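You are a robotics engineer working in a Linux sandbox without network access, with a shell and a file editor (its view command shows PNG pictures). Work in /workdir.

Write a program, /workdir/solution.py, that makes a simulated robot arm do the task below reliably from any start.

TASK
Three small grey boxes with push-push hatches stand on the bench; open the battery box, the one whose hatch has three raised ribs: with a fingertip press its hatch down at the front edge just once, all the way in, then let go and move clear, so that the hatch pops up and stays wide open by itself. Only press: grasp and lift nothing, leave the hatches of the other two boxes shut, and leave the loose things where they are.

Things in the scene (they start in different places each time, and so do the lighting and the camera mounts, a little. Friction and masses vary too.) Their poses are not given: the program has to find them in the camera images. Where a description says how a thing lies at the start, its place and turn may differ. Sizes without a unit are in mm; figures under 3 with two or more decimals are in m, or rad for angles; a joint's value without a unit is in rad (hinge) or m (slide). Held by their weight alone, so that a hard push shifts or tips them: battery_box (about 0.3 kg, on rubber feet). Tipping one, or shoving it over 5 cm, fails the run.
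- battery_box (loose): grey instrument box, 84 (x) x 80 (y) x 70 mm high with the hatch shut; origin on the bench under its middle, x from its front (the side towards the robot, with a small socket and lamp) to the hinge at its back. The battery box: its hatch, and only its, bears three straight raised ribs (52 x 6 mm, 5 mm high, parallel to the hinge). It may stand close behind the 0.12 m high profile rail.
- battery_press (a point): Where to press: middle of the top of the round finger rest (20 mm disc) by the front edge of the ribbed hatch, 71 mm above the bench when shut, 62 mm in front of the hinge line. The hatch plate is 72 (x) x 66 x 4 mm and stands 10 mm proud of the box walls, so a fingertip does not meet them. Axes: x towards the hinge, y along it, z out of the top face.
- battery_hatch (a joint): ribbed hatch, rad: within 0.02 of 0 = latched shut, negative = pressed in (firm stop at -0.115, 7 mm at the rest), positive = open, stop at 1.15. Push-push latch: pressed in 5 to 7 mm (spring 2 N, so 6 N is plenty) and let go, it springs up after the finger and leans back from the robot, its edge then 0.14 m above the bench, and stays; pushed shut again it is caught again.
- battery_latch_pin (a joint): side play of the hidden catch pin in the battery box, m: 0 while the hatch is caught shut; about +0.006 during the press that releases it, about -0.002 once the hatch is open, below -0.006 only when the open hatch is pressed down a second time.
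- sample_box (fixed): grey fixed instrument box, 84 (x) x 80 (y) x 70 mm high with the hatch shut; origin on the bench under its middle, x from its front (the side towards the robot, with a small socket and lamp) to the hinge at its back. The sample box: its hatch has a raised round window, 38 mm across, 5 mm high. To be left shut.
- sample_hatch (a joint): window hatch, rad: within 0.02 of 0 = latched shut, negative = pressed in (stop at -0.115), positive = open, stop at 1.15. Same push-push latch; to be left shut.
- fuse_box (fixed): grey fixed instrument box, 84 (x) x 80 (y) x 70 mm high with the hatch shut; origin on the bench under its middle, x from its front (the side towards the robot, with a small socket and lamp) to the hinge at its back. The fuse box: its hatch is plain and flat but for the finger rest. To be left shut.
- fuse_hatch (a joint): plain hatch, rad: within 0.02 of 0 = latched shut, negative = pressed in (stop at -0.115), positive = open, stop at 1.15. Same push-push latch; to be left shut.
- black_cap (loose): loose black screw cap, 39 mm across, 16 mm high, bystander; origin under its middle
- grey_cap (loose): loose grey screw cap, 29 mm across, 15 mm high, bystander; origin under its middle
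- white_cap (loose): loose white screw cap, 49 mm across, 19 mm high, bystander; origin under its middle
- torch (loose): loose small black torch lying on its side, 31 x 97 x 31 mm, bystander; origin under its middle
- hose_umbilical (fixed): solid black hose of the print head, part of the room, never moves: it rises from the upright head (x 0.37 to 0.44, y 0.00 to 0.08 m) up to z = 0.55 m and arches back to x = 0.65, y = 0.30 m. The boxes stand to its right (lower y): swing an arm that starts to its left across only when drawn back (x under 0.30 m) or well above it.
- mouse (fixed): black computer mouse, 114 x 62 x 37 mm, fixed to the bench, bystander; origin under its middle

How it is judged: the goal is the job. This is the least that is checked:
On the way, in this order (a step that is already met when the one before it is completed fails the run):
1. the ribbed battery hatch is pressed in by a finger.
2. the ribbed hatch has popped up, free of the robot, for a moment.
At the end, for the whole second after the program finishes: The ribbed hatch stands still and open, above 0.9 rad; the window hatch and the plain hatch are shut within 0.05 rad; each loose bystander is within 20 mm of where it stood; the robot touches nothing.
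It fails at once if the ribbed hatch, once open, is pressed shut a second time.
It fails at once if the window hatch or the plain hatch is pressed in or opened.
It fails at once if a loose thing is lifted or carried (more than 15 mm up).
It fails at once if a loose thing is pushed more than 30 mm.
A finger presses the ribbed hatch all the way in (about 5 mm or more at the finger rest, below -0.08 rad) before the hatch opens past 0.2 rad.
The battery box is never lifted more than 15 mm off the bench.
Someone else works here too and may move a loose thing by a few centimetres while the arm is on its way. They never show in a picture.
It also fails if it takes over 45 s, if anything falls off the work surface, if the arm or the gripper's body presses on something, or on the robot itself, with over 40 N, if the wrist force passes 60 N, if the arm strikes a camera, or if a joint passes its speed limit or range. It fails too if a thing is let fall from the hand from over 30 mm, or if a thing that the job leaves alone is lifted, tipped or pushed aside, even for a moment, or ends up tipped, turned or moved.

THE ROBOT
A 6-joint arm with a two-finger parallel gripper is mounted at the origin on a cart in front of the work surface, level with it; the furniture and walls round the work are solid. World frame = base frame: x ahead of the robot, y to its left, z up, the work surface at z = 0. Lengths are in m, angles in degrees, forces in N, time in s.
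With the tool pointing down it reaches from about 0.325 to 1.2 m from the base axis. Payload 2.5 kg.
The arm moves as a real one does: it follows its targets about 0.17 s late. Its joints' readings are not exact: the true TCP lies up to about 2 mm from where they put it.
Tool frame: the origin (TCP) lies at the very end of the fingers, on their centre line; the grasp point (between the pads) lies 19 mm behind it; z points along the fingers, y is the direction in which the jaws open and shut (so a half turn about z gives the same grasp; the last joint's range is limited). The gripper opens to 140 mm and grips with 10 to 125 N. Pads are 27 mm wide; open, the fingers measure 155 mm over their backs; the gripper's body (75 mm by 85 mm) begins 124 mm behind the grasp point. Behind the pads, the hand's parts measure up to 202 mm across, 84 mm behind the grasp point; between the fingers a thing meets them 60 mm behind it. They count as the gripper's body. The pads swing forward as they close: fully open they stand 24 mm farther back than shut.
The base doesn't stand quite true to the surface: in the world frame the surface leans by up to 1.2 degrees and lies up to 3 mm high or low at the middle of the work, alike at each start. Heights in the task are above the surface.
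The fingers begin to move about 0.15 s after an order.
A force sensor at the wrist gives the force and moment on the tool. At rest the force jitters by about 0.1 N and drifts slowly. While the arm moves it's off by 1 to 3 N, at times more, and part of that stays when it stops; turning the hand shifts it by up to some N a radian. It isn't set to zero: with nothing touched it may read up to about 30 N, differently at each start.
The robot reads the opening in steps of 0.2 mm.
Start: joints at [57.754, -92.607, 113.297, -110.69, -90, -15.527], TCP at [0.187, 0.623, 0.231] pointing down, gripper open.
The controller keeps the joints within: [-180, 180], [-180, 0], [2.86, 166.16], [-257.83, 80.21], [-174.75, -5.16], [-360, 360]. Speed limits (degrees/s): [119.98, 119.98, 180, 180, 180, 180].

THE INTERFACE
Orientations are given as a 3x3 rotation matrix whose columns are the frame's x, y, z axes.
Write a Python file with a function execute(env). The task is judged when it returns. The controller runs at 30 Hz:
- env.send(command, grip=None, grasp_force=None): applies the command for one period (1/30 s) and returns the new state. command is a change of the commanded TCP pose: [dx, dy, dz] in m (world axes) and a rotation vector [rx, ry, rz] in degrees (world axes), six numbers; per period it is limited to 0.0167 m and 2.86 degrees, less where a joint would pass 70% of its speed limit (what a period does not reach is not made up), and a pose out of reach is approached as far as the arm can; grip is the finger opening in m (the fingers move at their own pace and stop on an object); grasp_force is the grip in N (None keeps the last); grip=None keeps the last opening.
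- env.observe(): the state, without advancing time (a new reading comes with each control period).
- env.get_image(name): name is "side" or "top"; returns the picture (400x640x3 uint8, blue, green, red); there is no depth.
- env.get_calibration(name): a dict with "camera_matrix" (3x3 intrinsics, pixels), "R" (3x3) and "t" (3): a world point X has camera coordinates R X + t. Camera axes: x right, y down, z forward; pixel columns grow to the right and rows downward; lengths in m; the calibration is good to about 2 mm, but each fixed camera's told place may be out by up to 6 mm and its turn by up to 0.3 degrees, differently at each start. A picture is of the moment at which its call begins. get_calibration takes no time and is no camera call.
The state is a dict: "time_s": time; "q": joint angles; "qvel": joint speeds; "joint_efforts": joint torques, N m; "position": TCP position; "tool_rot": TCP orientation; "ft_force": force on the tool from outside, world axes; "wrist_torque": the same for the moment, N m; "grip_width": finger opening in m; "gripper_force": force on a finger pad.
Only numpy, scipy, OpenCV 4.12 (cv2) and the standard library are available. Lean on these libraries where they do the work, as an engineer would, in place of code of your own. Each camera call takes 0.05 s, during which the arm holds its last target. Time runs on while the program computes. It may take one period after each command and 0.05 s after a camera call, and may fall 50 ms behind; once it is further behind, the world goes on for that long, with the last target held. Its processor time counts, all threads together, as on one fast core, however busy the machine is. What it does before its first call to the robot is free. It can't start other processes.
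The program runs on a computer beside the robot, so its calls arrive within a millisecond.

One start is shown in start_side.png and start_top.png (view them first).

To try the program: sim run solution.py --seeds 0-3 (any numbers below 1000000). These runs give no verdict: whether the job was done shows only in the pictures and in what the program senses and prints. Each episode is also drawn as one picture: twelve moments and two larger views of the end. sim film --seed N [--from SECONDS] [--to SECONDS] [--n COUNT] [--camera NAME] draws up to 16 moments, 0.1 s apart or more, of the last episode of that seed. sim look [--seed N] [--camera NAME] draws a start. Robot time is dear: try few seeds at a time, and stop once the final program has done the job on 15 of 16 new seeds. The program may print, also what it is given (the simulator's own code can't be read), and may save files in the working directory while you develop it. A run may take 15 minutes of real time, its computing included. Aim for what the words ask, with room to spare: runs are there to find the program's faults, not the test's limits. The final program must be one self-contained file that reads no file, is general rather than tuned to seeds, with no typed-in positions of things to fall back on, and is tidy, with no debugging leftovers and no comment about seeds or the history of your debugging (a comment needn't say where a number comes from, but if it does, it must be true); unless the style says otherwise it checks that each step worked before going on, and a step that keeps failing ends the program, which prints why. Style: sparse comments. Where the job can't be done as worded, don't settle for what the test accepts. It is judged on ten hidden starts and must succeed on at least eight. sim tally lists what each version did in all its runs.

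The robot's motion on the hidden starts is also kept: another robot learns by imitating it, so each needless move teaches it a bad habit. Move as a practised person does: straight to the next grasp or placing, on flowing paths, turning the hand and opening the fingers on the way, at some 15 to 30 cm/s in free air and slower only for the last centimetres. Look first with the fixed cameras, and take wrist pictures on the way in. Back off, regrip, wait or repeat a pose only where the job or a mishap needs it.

View /workdir/start_side.png

View /workdir/start_top.png

```bash
cd /workdir; ls -la; sim --help; sim run --help; sim look --help; sim film --help; nproc; python3 -c "import cv2,scipy,numpy;print(cv2.__version__,scipy.__version__,numpy.__version__)"
```

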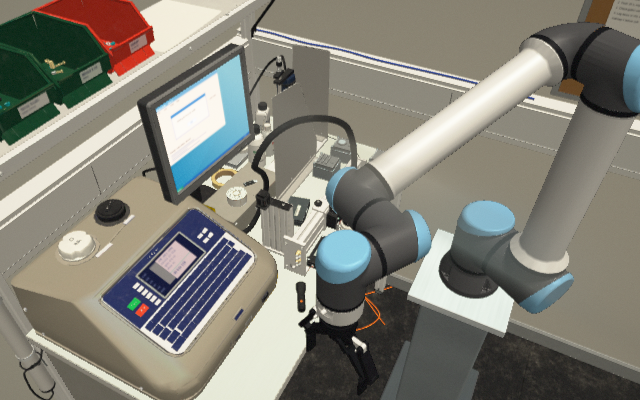

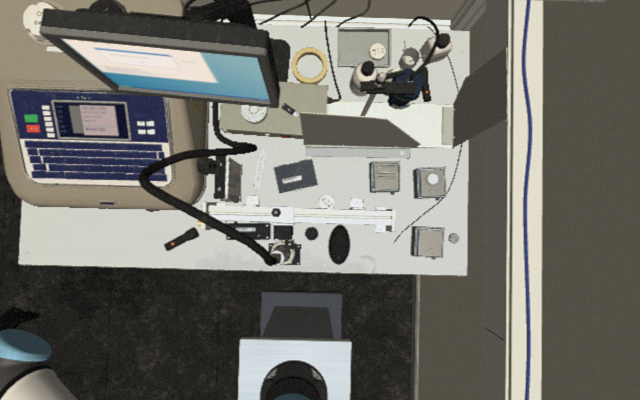

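```text
total 836
drwxr-xr-x  3 agent agent   4096 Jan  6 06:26 .
drwxr-xr-x 23 root  root    4096 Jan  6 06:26 ..
drwxr-xr-x  2 agent agent   4096 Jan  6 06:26 pics
-rw-r--r--  1 agent agent 413160 Jan  1  1970 start_side.png
-rw-r--r--  1 agent agent 429897 Jan  1  1970 start_top.png
usage: sim [-h] {run,look,film,tally} ...

positional arguments:
  {run,look,film,tally}

options:
  -h, --help            show this help message and exit
usage: sim run [-h] [--seeds SEEDS] [--film] program

positional arguments:
  program

options:
  -h, --help     show this help message and exit
  --seeds SEEDS
  --film
usage: sim look [-h] [--seed SEED] [--camera CAMERA]

options:
  -h, --help       show this help message and exit
  --seed SEED
  --camera CAMERA
usage: sim film [-h] [--seed SEED] [--from START] [--to STOP] [--n N]
                [--camera CAMERA]

options:
  -h, --help       show this help message and exit
  --seed SEED
  --from START
  --to STOP
  --n N
  --camera CAMERA
4
4.12.0 1.16.1 2.3.5
```

```bash
cd /workdir; mkdir -p data; cat > grab.py <<'E'
import numpy as np, cv2, time, os, pickle
def execute(env):
    d={}
    for n in ("top","side"):
        d[n]=[env.get_image(n) for _ in range(3)]
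        d[n+"_cal"]=env.get_calibration(n)
    d["state"]=env.observe()
    k=len(os.listdir("data"))
    pickle.dump(d,open(f"data/s{k:03d}.pkl","wb"))
    if k<2: print(d["top_cal"],d["side_cal"],d["state"])
E
time sim run grab.py --seeds 0-1; ls data pics; sim look --seed 2; sim tally
```

```text
seed 0: ran (1.6 s)
  peaks (forces smoothed over 0.04 s; joint_speed as a share of its limit): {'wrist_N': 0.03, 'joint_speed': 0.0}
  printed:
    {'camera_matrix': array([[481.170561  ,   0.        , 316.94998179],
           [  0.        , 481.170561  , 193.66303547],
           [  0.        ,   0.        ,   1.        ]]), 'R': array([[ 0.00267093, -0.99998357,  0.00507192],
           [-0.99837956, -0.00295488, -0.05682891],
           [ 0.05684297, -0.00491191, -0.99837105]]), 't': array([-0.03596498,  0.56996172,  1.35708806])} {'camera_matrix': array([[514.87999926,   0.        , 313.58297864],
           [  0.        , 514.87999926, 195.25897173],
           [  0.        ,   0.        ,   1.        ]]), 'R': array([[-0.90595703, -0.42309794, -0.01516542],
           [-0.26395559,  0.59247533, -0.76111788],
           [ 0.33101254, -0.6855371 , -0.64843626]]), 't': array([0.4687288 , 0.235475  , 1.63920137])} {'time_s': 0.3, 'q': array([  57.75210223,  -92.60666066,  113.29577044, -110.68856612,
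            -89.99844688,  -15.52611781]), 'qvel': array([-0.06029168,  0.00410956,  0.09250704,  0.00327453, -0.03375573,
           -0.11312071]), 'joint_efforts': array([ 2.78862606e-01, -4.01765533e+01, -4.47103573e+01, -4.21456619e+00,
            2.99844395e-02, -3.89625432e-03]), 'position': array([0.18701224, 0.62253592, 0.23121598]), 'tool_rot': array([[ 2.87724598e-01,  9.57713190e-01, -2.79887701e-05],
           [ 9.57713191e-01, -2.87724598e-01,  6.43887010e-06],
           [-1.88646681e-06, -2.86578357e-05, -1.00000000e+00]]), 'ft_force': array([  3.85558585,   7.59409356, -12.73183996]), 'wrist_torque': array([ 0.20476324, -0.23569875, -0.07954869]), 'gripper_force': 0.0, 'grip_width': 0.13991900000000002}
seed 1: ran (1.6 s)
  peaks (forces smoothed over 0.04 s; joint_speed as a share of its limit): {'wrist_N': 0.03, 'joint_speed': 0.0}
  printed:
    {'camera_matrix': array([[481.170561  ,   0.        , 316.94998179],
           [  0.        , 481.170561  , 193.66303547],
           [  0.        ,   0.        ,   1.        ]]), 'R': array([[-0.01936338, -0.99976724,  0.00951416],
           [-0.99929138,  0.01904521, -0.03246558],
           [ 0.03227682, -0.01013606, -0.99942757]]), 't': array([-0.0419474 ,  0.53707854,  1.36595004])} {'camera_matrix': array([[514.87999926,   0.        , 313.58297864],
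           [  0.        , 514.87999926, 195.25897173],
           [  0.        ,   0.        ,   1.        ]]), 'R': array([[-0.91149433, -0.41119677, -0.00976274],
           [-0.26334088,  0.60164826, -0.75410275],
           [ 0.31595835, -0.68478945, -0.65668389]]), 't': array([0.46580631, 0.23500194, 1.66104278])} {'time_s': 0.3, 'q': array([  57.75432375,  -92.60863089,  113.29637634, -110.69003407,
            -90.00089008,  -15.52717994]), 'qvel': array([-0.04292373,  0.05525768,  0.01692981, -0.04566003,  0.00351813,
            0.02294682]), 'joint_efforts': array([ 2.71644868e-01, -4.01613820e+01, -4.46906693e+01, -4.27744977e+00,
           -5.62536209e-03, -1.24120664e-02]), 'position': array([0.18700193, 0.62253629, 0.23123367]), 'tool_rot': array([[ 2.87669710e-01,  9.57729678e-01,  3.44509697e-05],
           [ 9.57729678e-01, -2.87669711e-01,  2.54946808e-05],
           [ 3.43275130e-05,  2.56606687e-05, -9.99999999e-01]]), 'ft_force': array([ 1.09499509, -7.20687438, -3.27562627]), 'wrist_torque': array([-0.09842824,  0.02576557, -0.08959515]), 'gripper_force': 0.0, 'grip_width': 0.13991900000000002}
2 run
data:
s000.pkl
s001.pkl

pics:
picture: /workdir/pics/look_1.png
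version 1, grab.py: 2 runs, on seeds 0-1; peak wrist force 0 N, highest fall 0 mm, largest shift of a thing to be left alone 0 mm
The program as it stands hasn't run.

real	0m8.775s
user	0m0.023s
sys	0m0.019s
```

```bash
cd /workdir; time sim run grab.py --seeds 2-15 | grep -c ran; cat > mont.py <<'E'
import pickle,glob,cv2,numpy as np
fs=sorted(glob.glob("data/s*.pkl"))[:16]
for n,(x0,x1,y0,y1),s in (("top",(310,490,125,285),2.6),("side",(270,400,100,230),3.4)):
    T=[]
    for f in fs:
        d=pickle.load(open(f,"rb")); im=np.mean(d[n],0).astype(np.uint8)
        t=cv2.resize(im[y0:y1,x0:x1],None,fx=s,fy=s,interpolation=cv2.INTER_CUBIC)
        cv2.putText(t,f[6:9],(5,20),0,.7,(0,0,255),2);T.append(t)
    cv2.imwrite(f"pics/m_{n}.png",np.vstack([np.hstack(T[i:i+4]) for i in range(0,16,4)]))
E
python3 mont.py; ls pics
```

View /workdir/pics/m_top.png

View /workdir/pics/m_side.png

View /workdir/pics/look_1.png

```text
14
look_1.png
m_side.png
m_top.png

real	0m27.585s
user	0m0.029s
sys	0m0.004s
```

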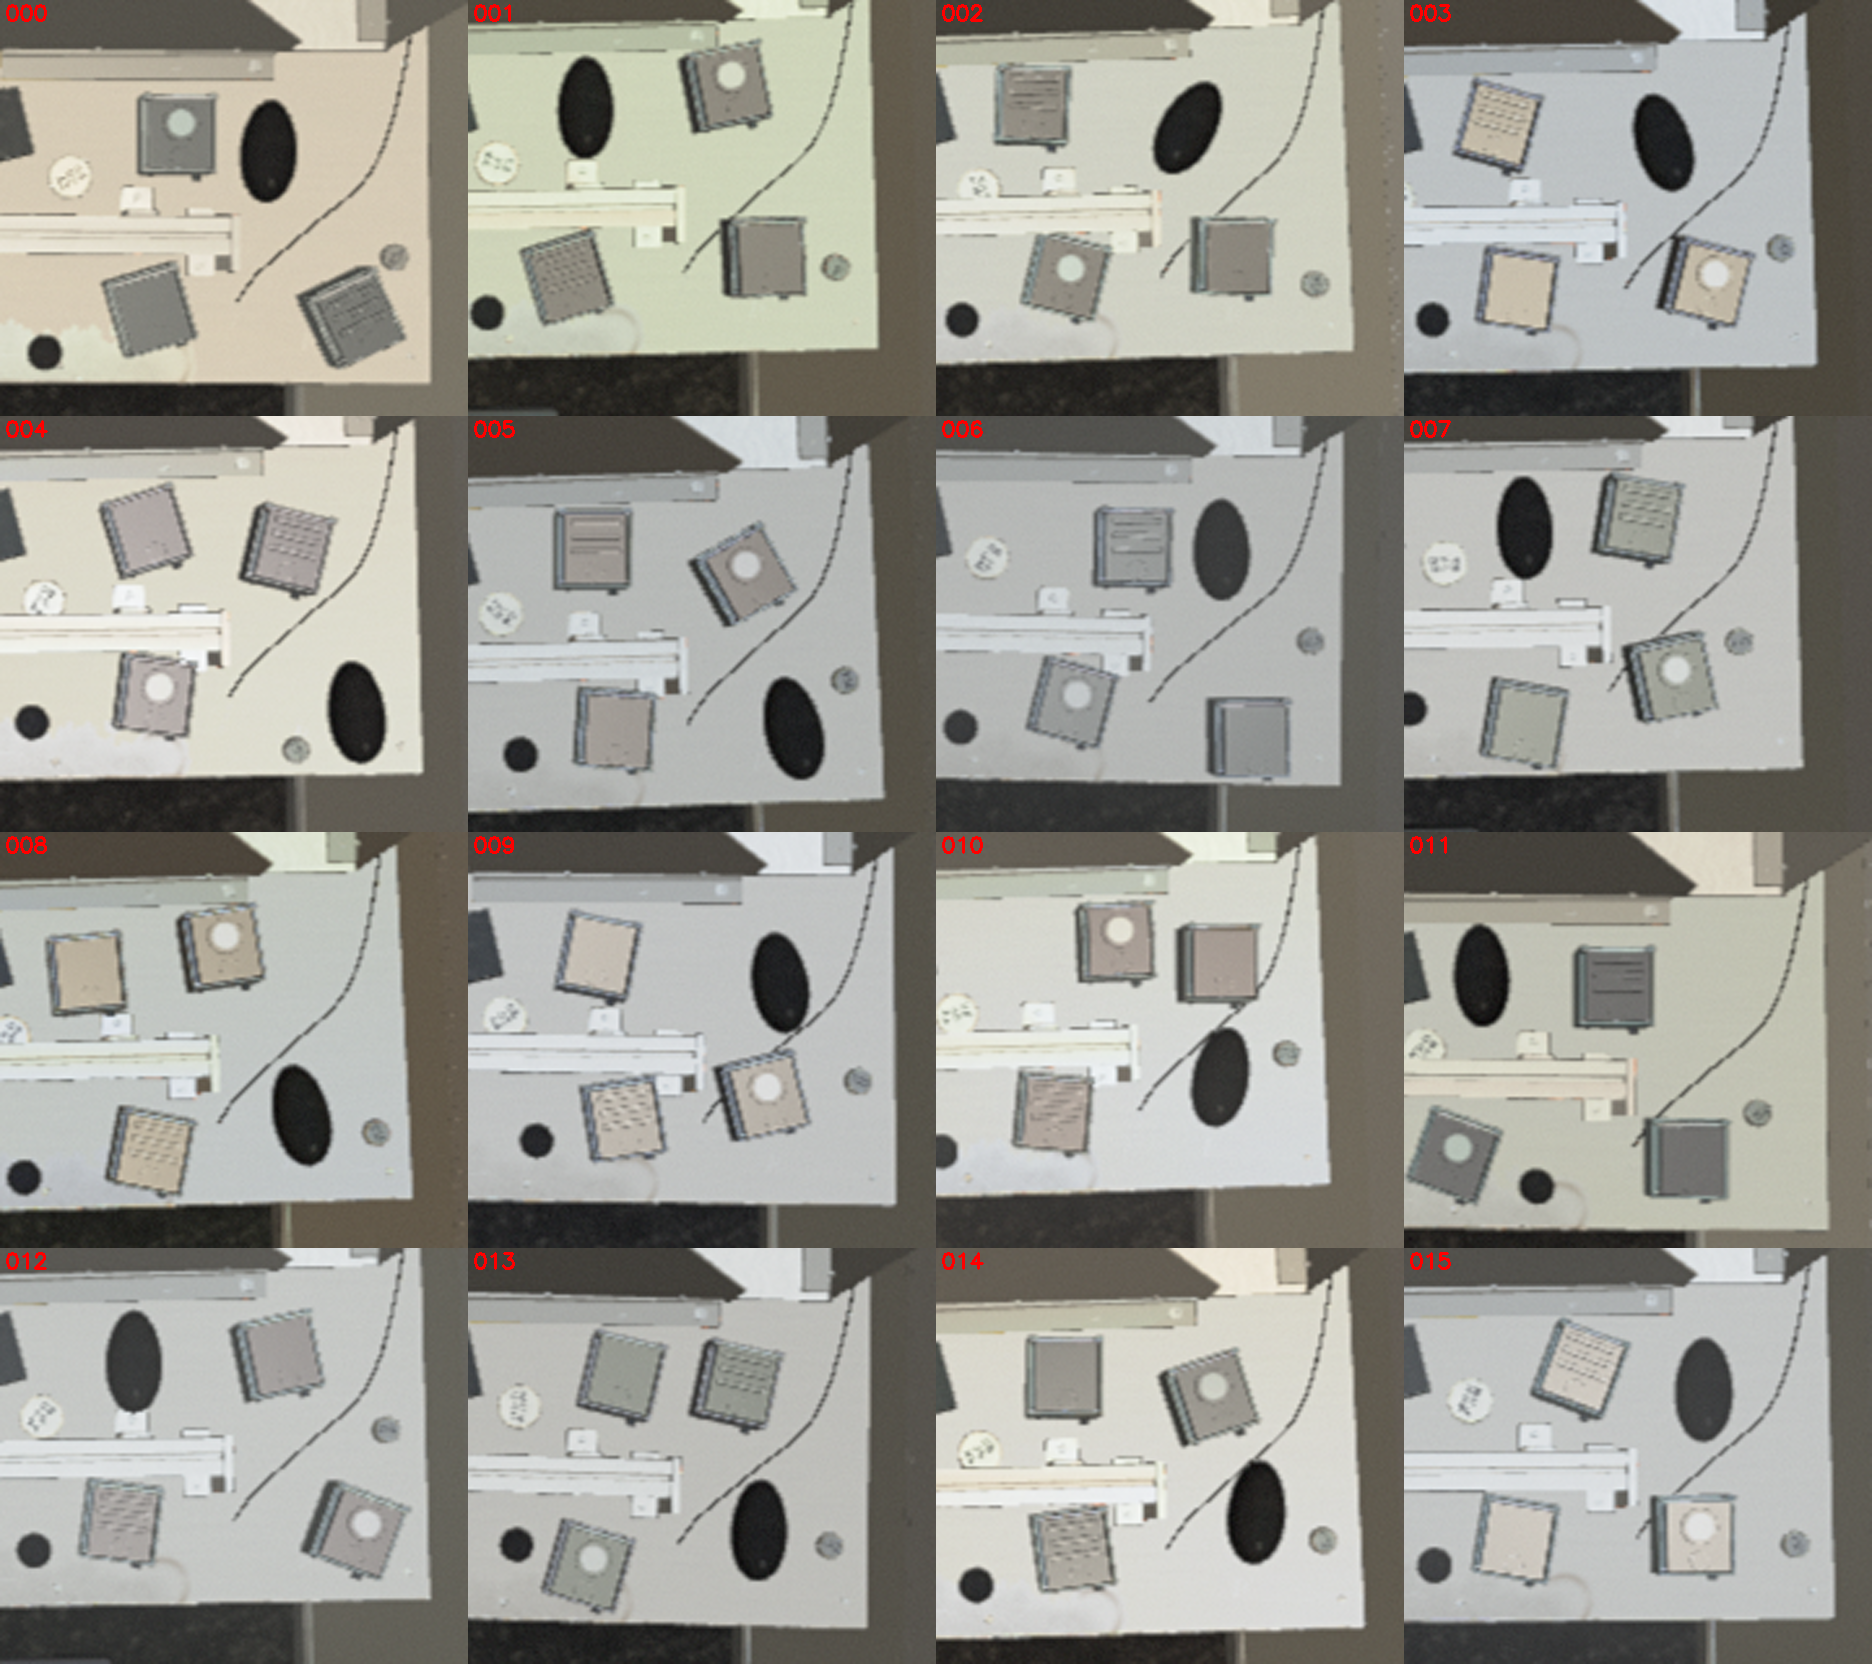

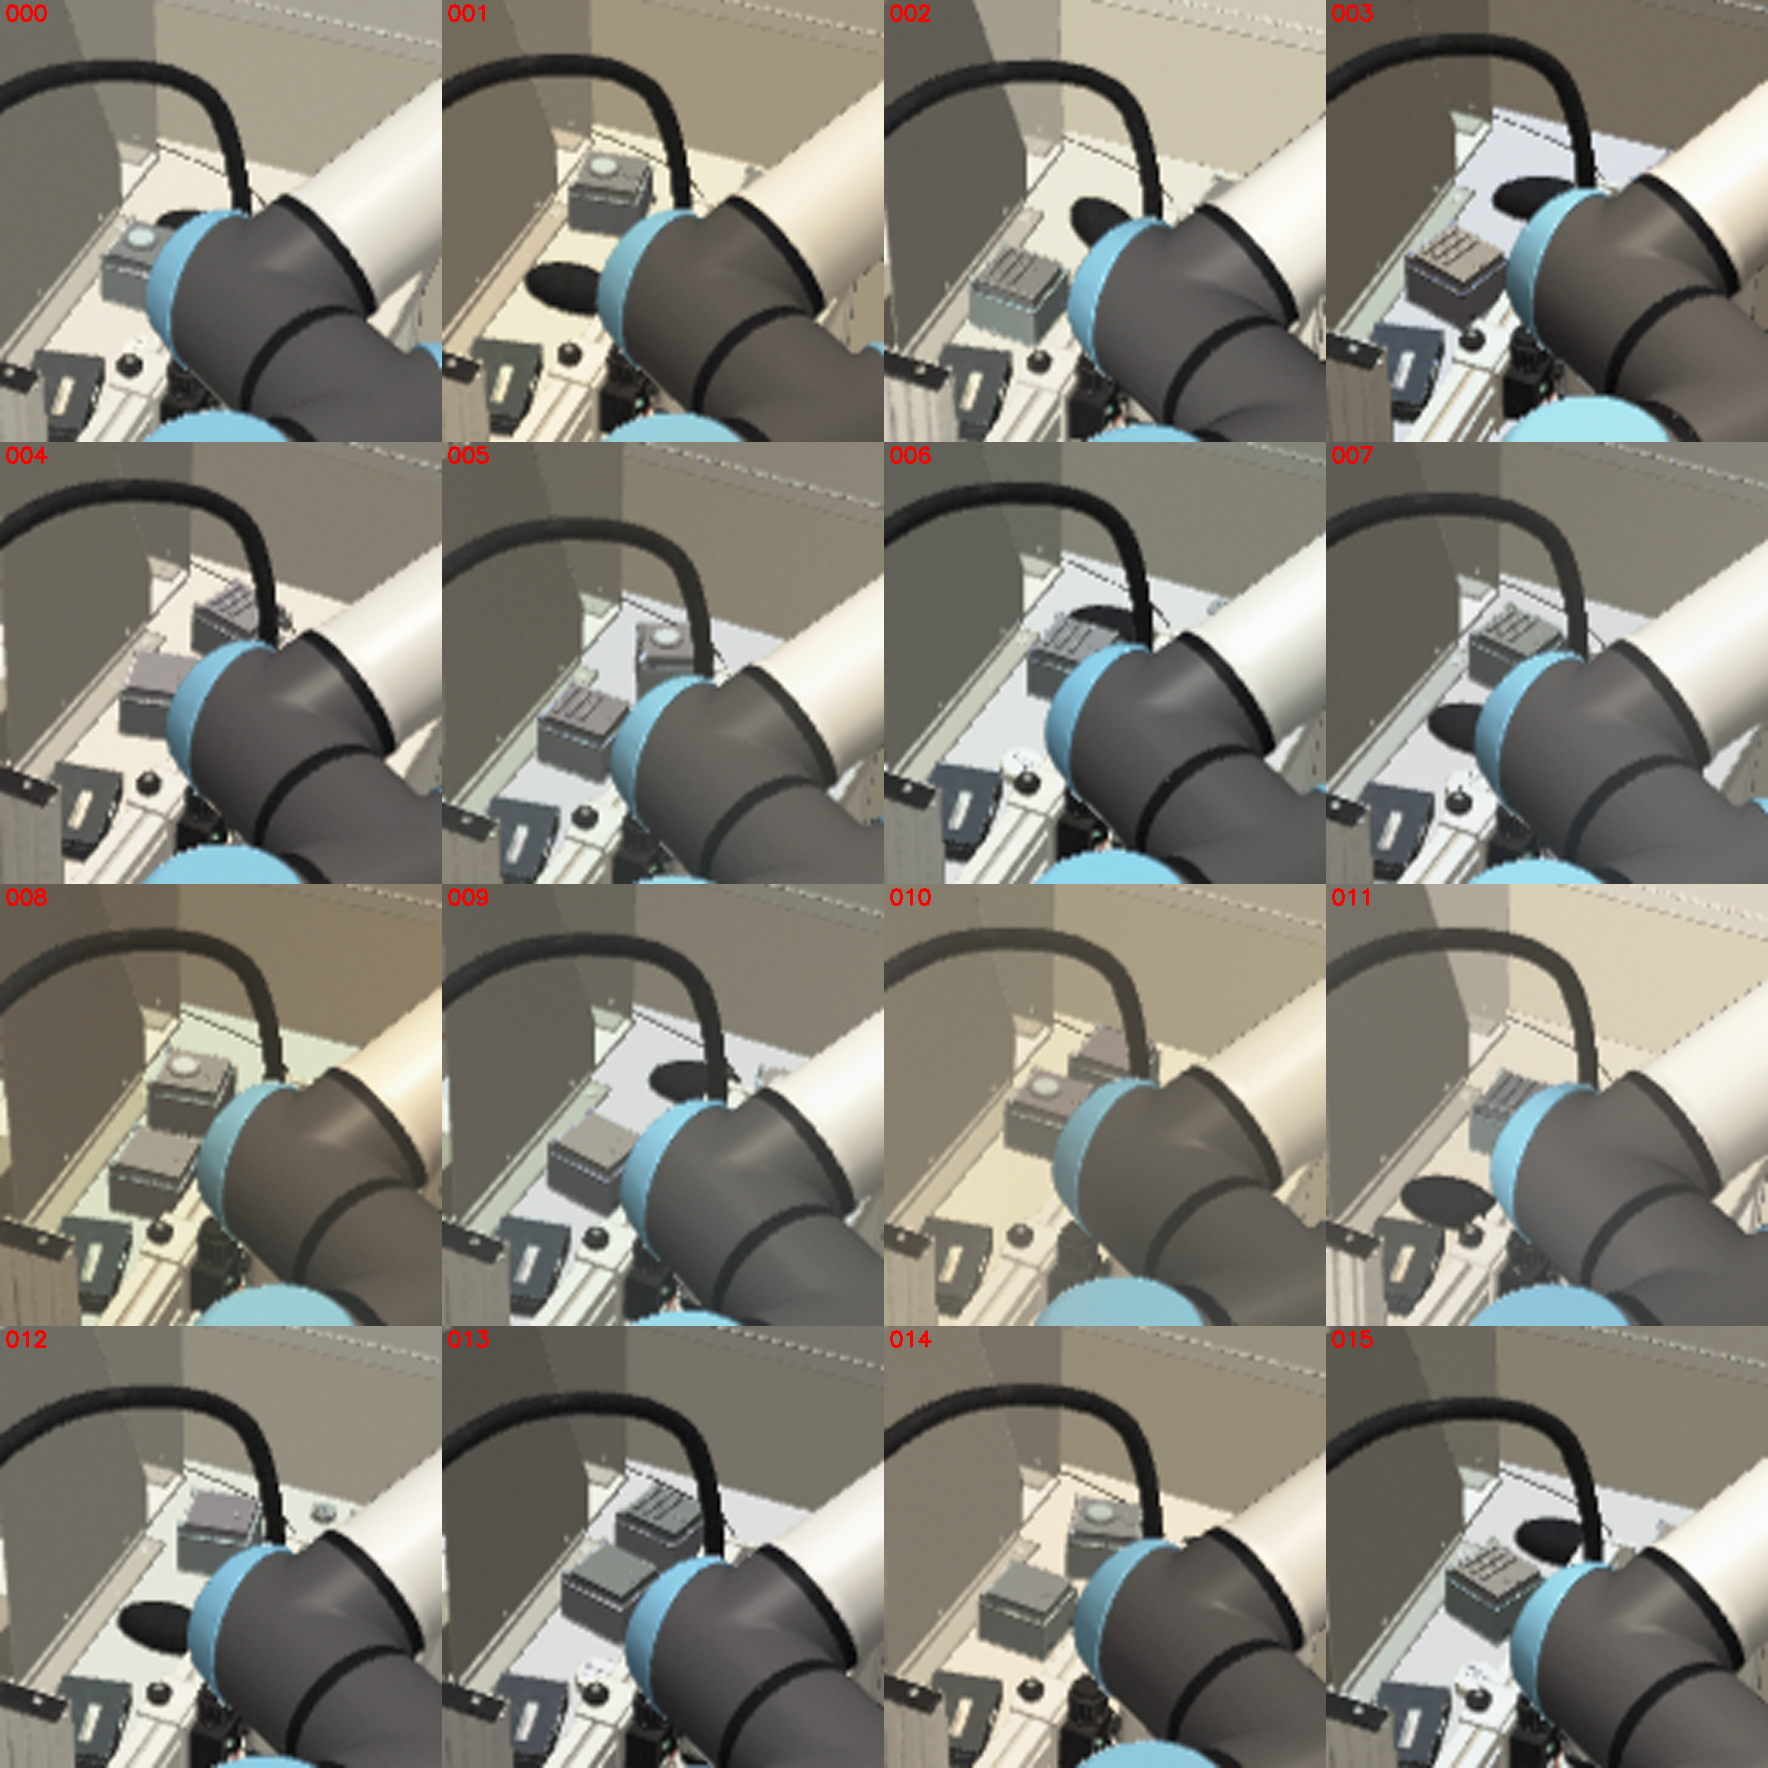

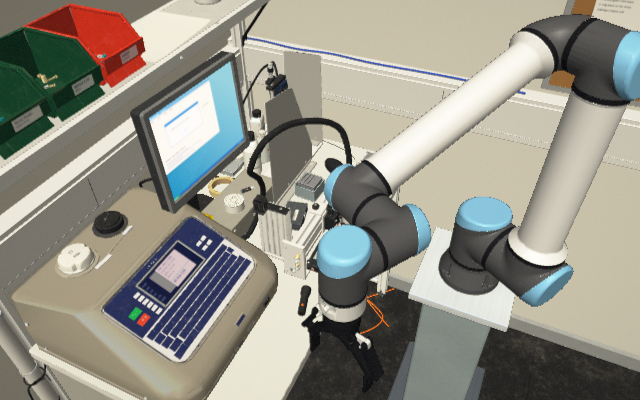

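```bash
cd /workdir; cat > rect.py <<'E'
import pickle,glob,cv2,numpy as np
def rect(im,cal,z,x0,x1,y0,y1,res):
    xs=np.arange(x1,x0,-res);ys=np.arange(y1,y0,-res)
    X,Y=np.meshgrid(xs,ys,indexing='ij')
    P=np.stack([X,Y,np.full_like(X,z)],-1)@cal['R'].T+cal['t']
    p=P@cal['camera_matrix'].T
    return cv2.remap(im,(p[...,0]/p[...,2]).astype('f4'),(p[...,1]/p[...,2]).astype('f4'),cv2.INTER_CUBIC)
if __name__=="__main__":
    D=[pickle.load(open(f,'rb')) for f in sorted(glob.glob('data/s*.pkl'))]
    d=D[5]
    for n in('top','side'): print(-d[n+'_cal']['R'].T@d[n+'_cal']['t'])
    print('noise',np.std(d['top'][0].astype(float)-d['top'][1])/2**.5)
    o=rect(np.mean(d['top'],0).astype('u1'),d['top_cal'],.07,.3,.8,-.5,.2,.0005)
    for x in np.arange(.3,.8,.1): cv2.line(o,(0,int((.8-x)/.0005)),(30,int((.8-x)/.0005)),(0,0,255)); cv2.putText(o,f"{x:.1f}",(30,int((.8-x)/.0005)),0,.5,(0,0,255))
    for y in np.arange(-.5,.2,.1): cv2.line(o,(int((.2-y)/.0005),0),(int((.2-y)/.0005),30),(0,0,255)); cv2.putText(o,f"{y:.1f}",(int((.2-y)/.0005),45),0,.5,(0,0,255))
    cv2.imwrite('pics/r.png',o)
    R=[cv2.cvtColor(rect(np.mean(d['top'],0).astype('f4'),d['top_cal'],0,-.02,.4,-.25,.25,.001),cv2.COLOR_BGR2GRAY) for d in D]
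    R2=[cv2.cvtColor(rect(np.mean(d['top'],0).astype('f4'),d['top_cal'],0,.66,.8,-.45,-.1,.001),cv2.COLOR_BGR2GRAY) for d in D]
    for RR in (R,R2):
      S=[]
      for r in RR:
        W=np.eye(2,3,dtype='f4'); cv2.findTransformECC(cv2.GaussianBlur(RR[0],(0,0),3),cv2.GaussianBlur(r,(0,0),3),W,cv2.MOTION_TRANSLATION); S.append(W[:,2])
      S=np.array(S);print(np.round(S-S.mean(0),1).T,S.std(0))
    def fk(q,d,a):
        T=np.diag([-1.,-1,1,1])
        for th,dd,aa,al in zip(np.radians(q),d,a,np.radians([90,0,0,90,-90,0])):
            c,s,ca,sa=np.cos(th),np.sin(th),np.cos(al),np.sin(al)
            T=T@np.array([[c,-s*ca,s*sa,aa*c],[s,c*ca,-c*sa,aa*s],[0,sa,ca,dd],[0,0,0,1]])
        return T
    s=D[0]['state'];print(s['position'])
    print(fk(s['q'],[.1807,0,0,.17415,.11985,.11655],[0,-.6127,-.57155,0,0,0]))
    print(fk(s['q'],[.1273,0,0,.163941,.1157,.0922],[0,-.612,-.5723,0,0,0]))
E
python3 rect.py
```

View /workdir/pics/r.png

```text
[ 0.49370301 -0.03913572  1.37954498]
[-0.04839635  1.18889943  1.27359796]
noise 2.5902761322852785
[[-0.6 -6.3 -1.  -0.5  7.2 -4.6  4.8  4.7  5.  -0.7 -1.8  3.  -1.9 -4.2
  -2.6 -0.5]
 [-3.   4.2 -3.9 -0.4  1.6  2.5  1.2  1.5  1.5 -5.6  0.1  6.6 -8.3 -0.4
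   1.9  0.6]] [3.7645981 3.5845191]
[[ 3.6 -8.4  1.2  1.7  4.8 -4.5  0.9  1.7  8.9  2.2 -2.7  5.  -5.  -3.8
  -4.8 -0.8]
 [-2.6  4.5 -5.2  1.   0.6  7.8  1.   0.1 -0.6 -6.   0.6  7.4 -9.2  1.7
  -0.2 -0.8]] [4.4318967 4.3127823]
[0.18701224 0.62253592 0.23121598]
[[ 9.57713190e-01 -2.87724598e-01 -2.79887701e-05  1.87093990e-01]
 [-2.87724598e-01 -9.57713191e-01  6.43887010e-06  6.22934225e-01]
 [-2.86578357e-05  1.88646681e-06 -1.00000000e+00  4.74287974e-01]
 [ 0.00000000e+00  0.00000000e+00  0.00000000e+00  1.00000000e+00]]
[[ 9.57713190e-01 -2.87724598e-01 -2.79887701e-05  1.93905902e-01]
 [-2.87724598e-01 -9.57713191e-01  6.43887010e-06  6.14597192e-01]
 [-2.86578357e-05  1.88646681e-06 -1.00000000e+00  4.44273765e-01]
 [ 0.00000000e+00  0.00000000e+00  0.00000000e+00  1.00000000e+00]]
```

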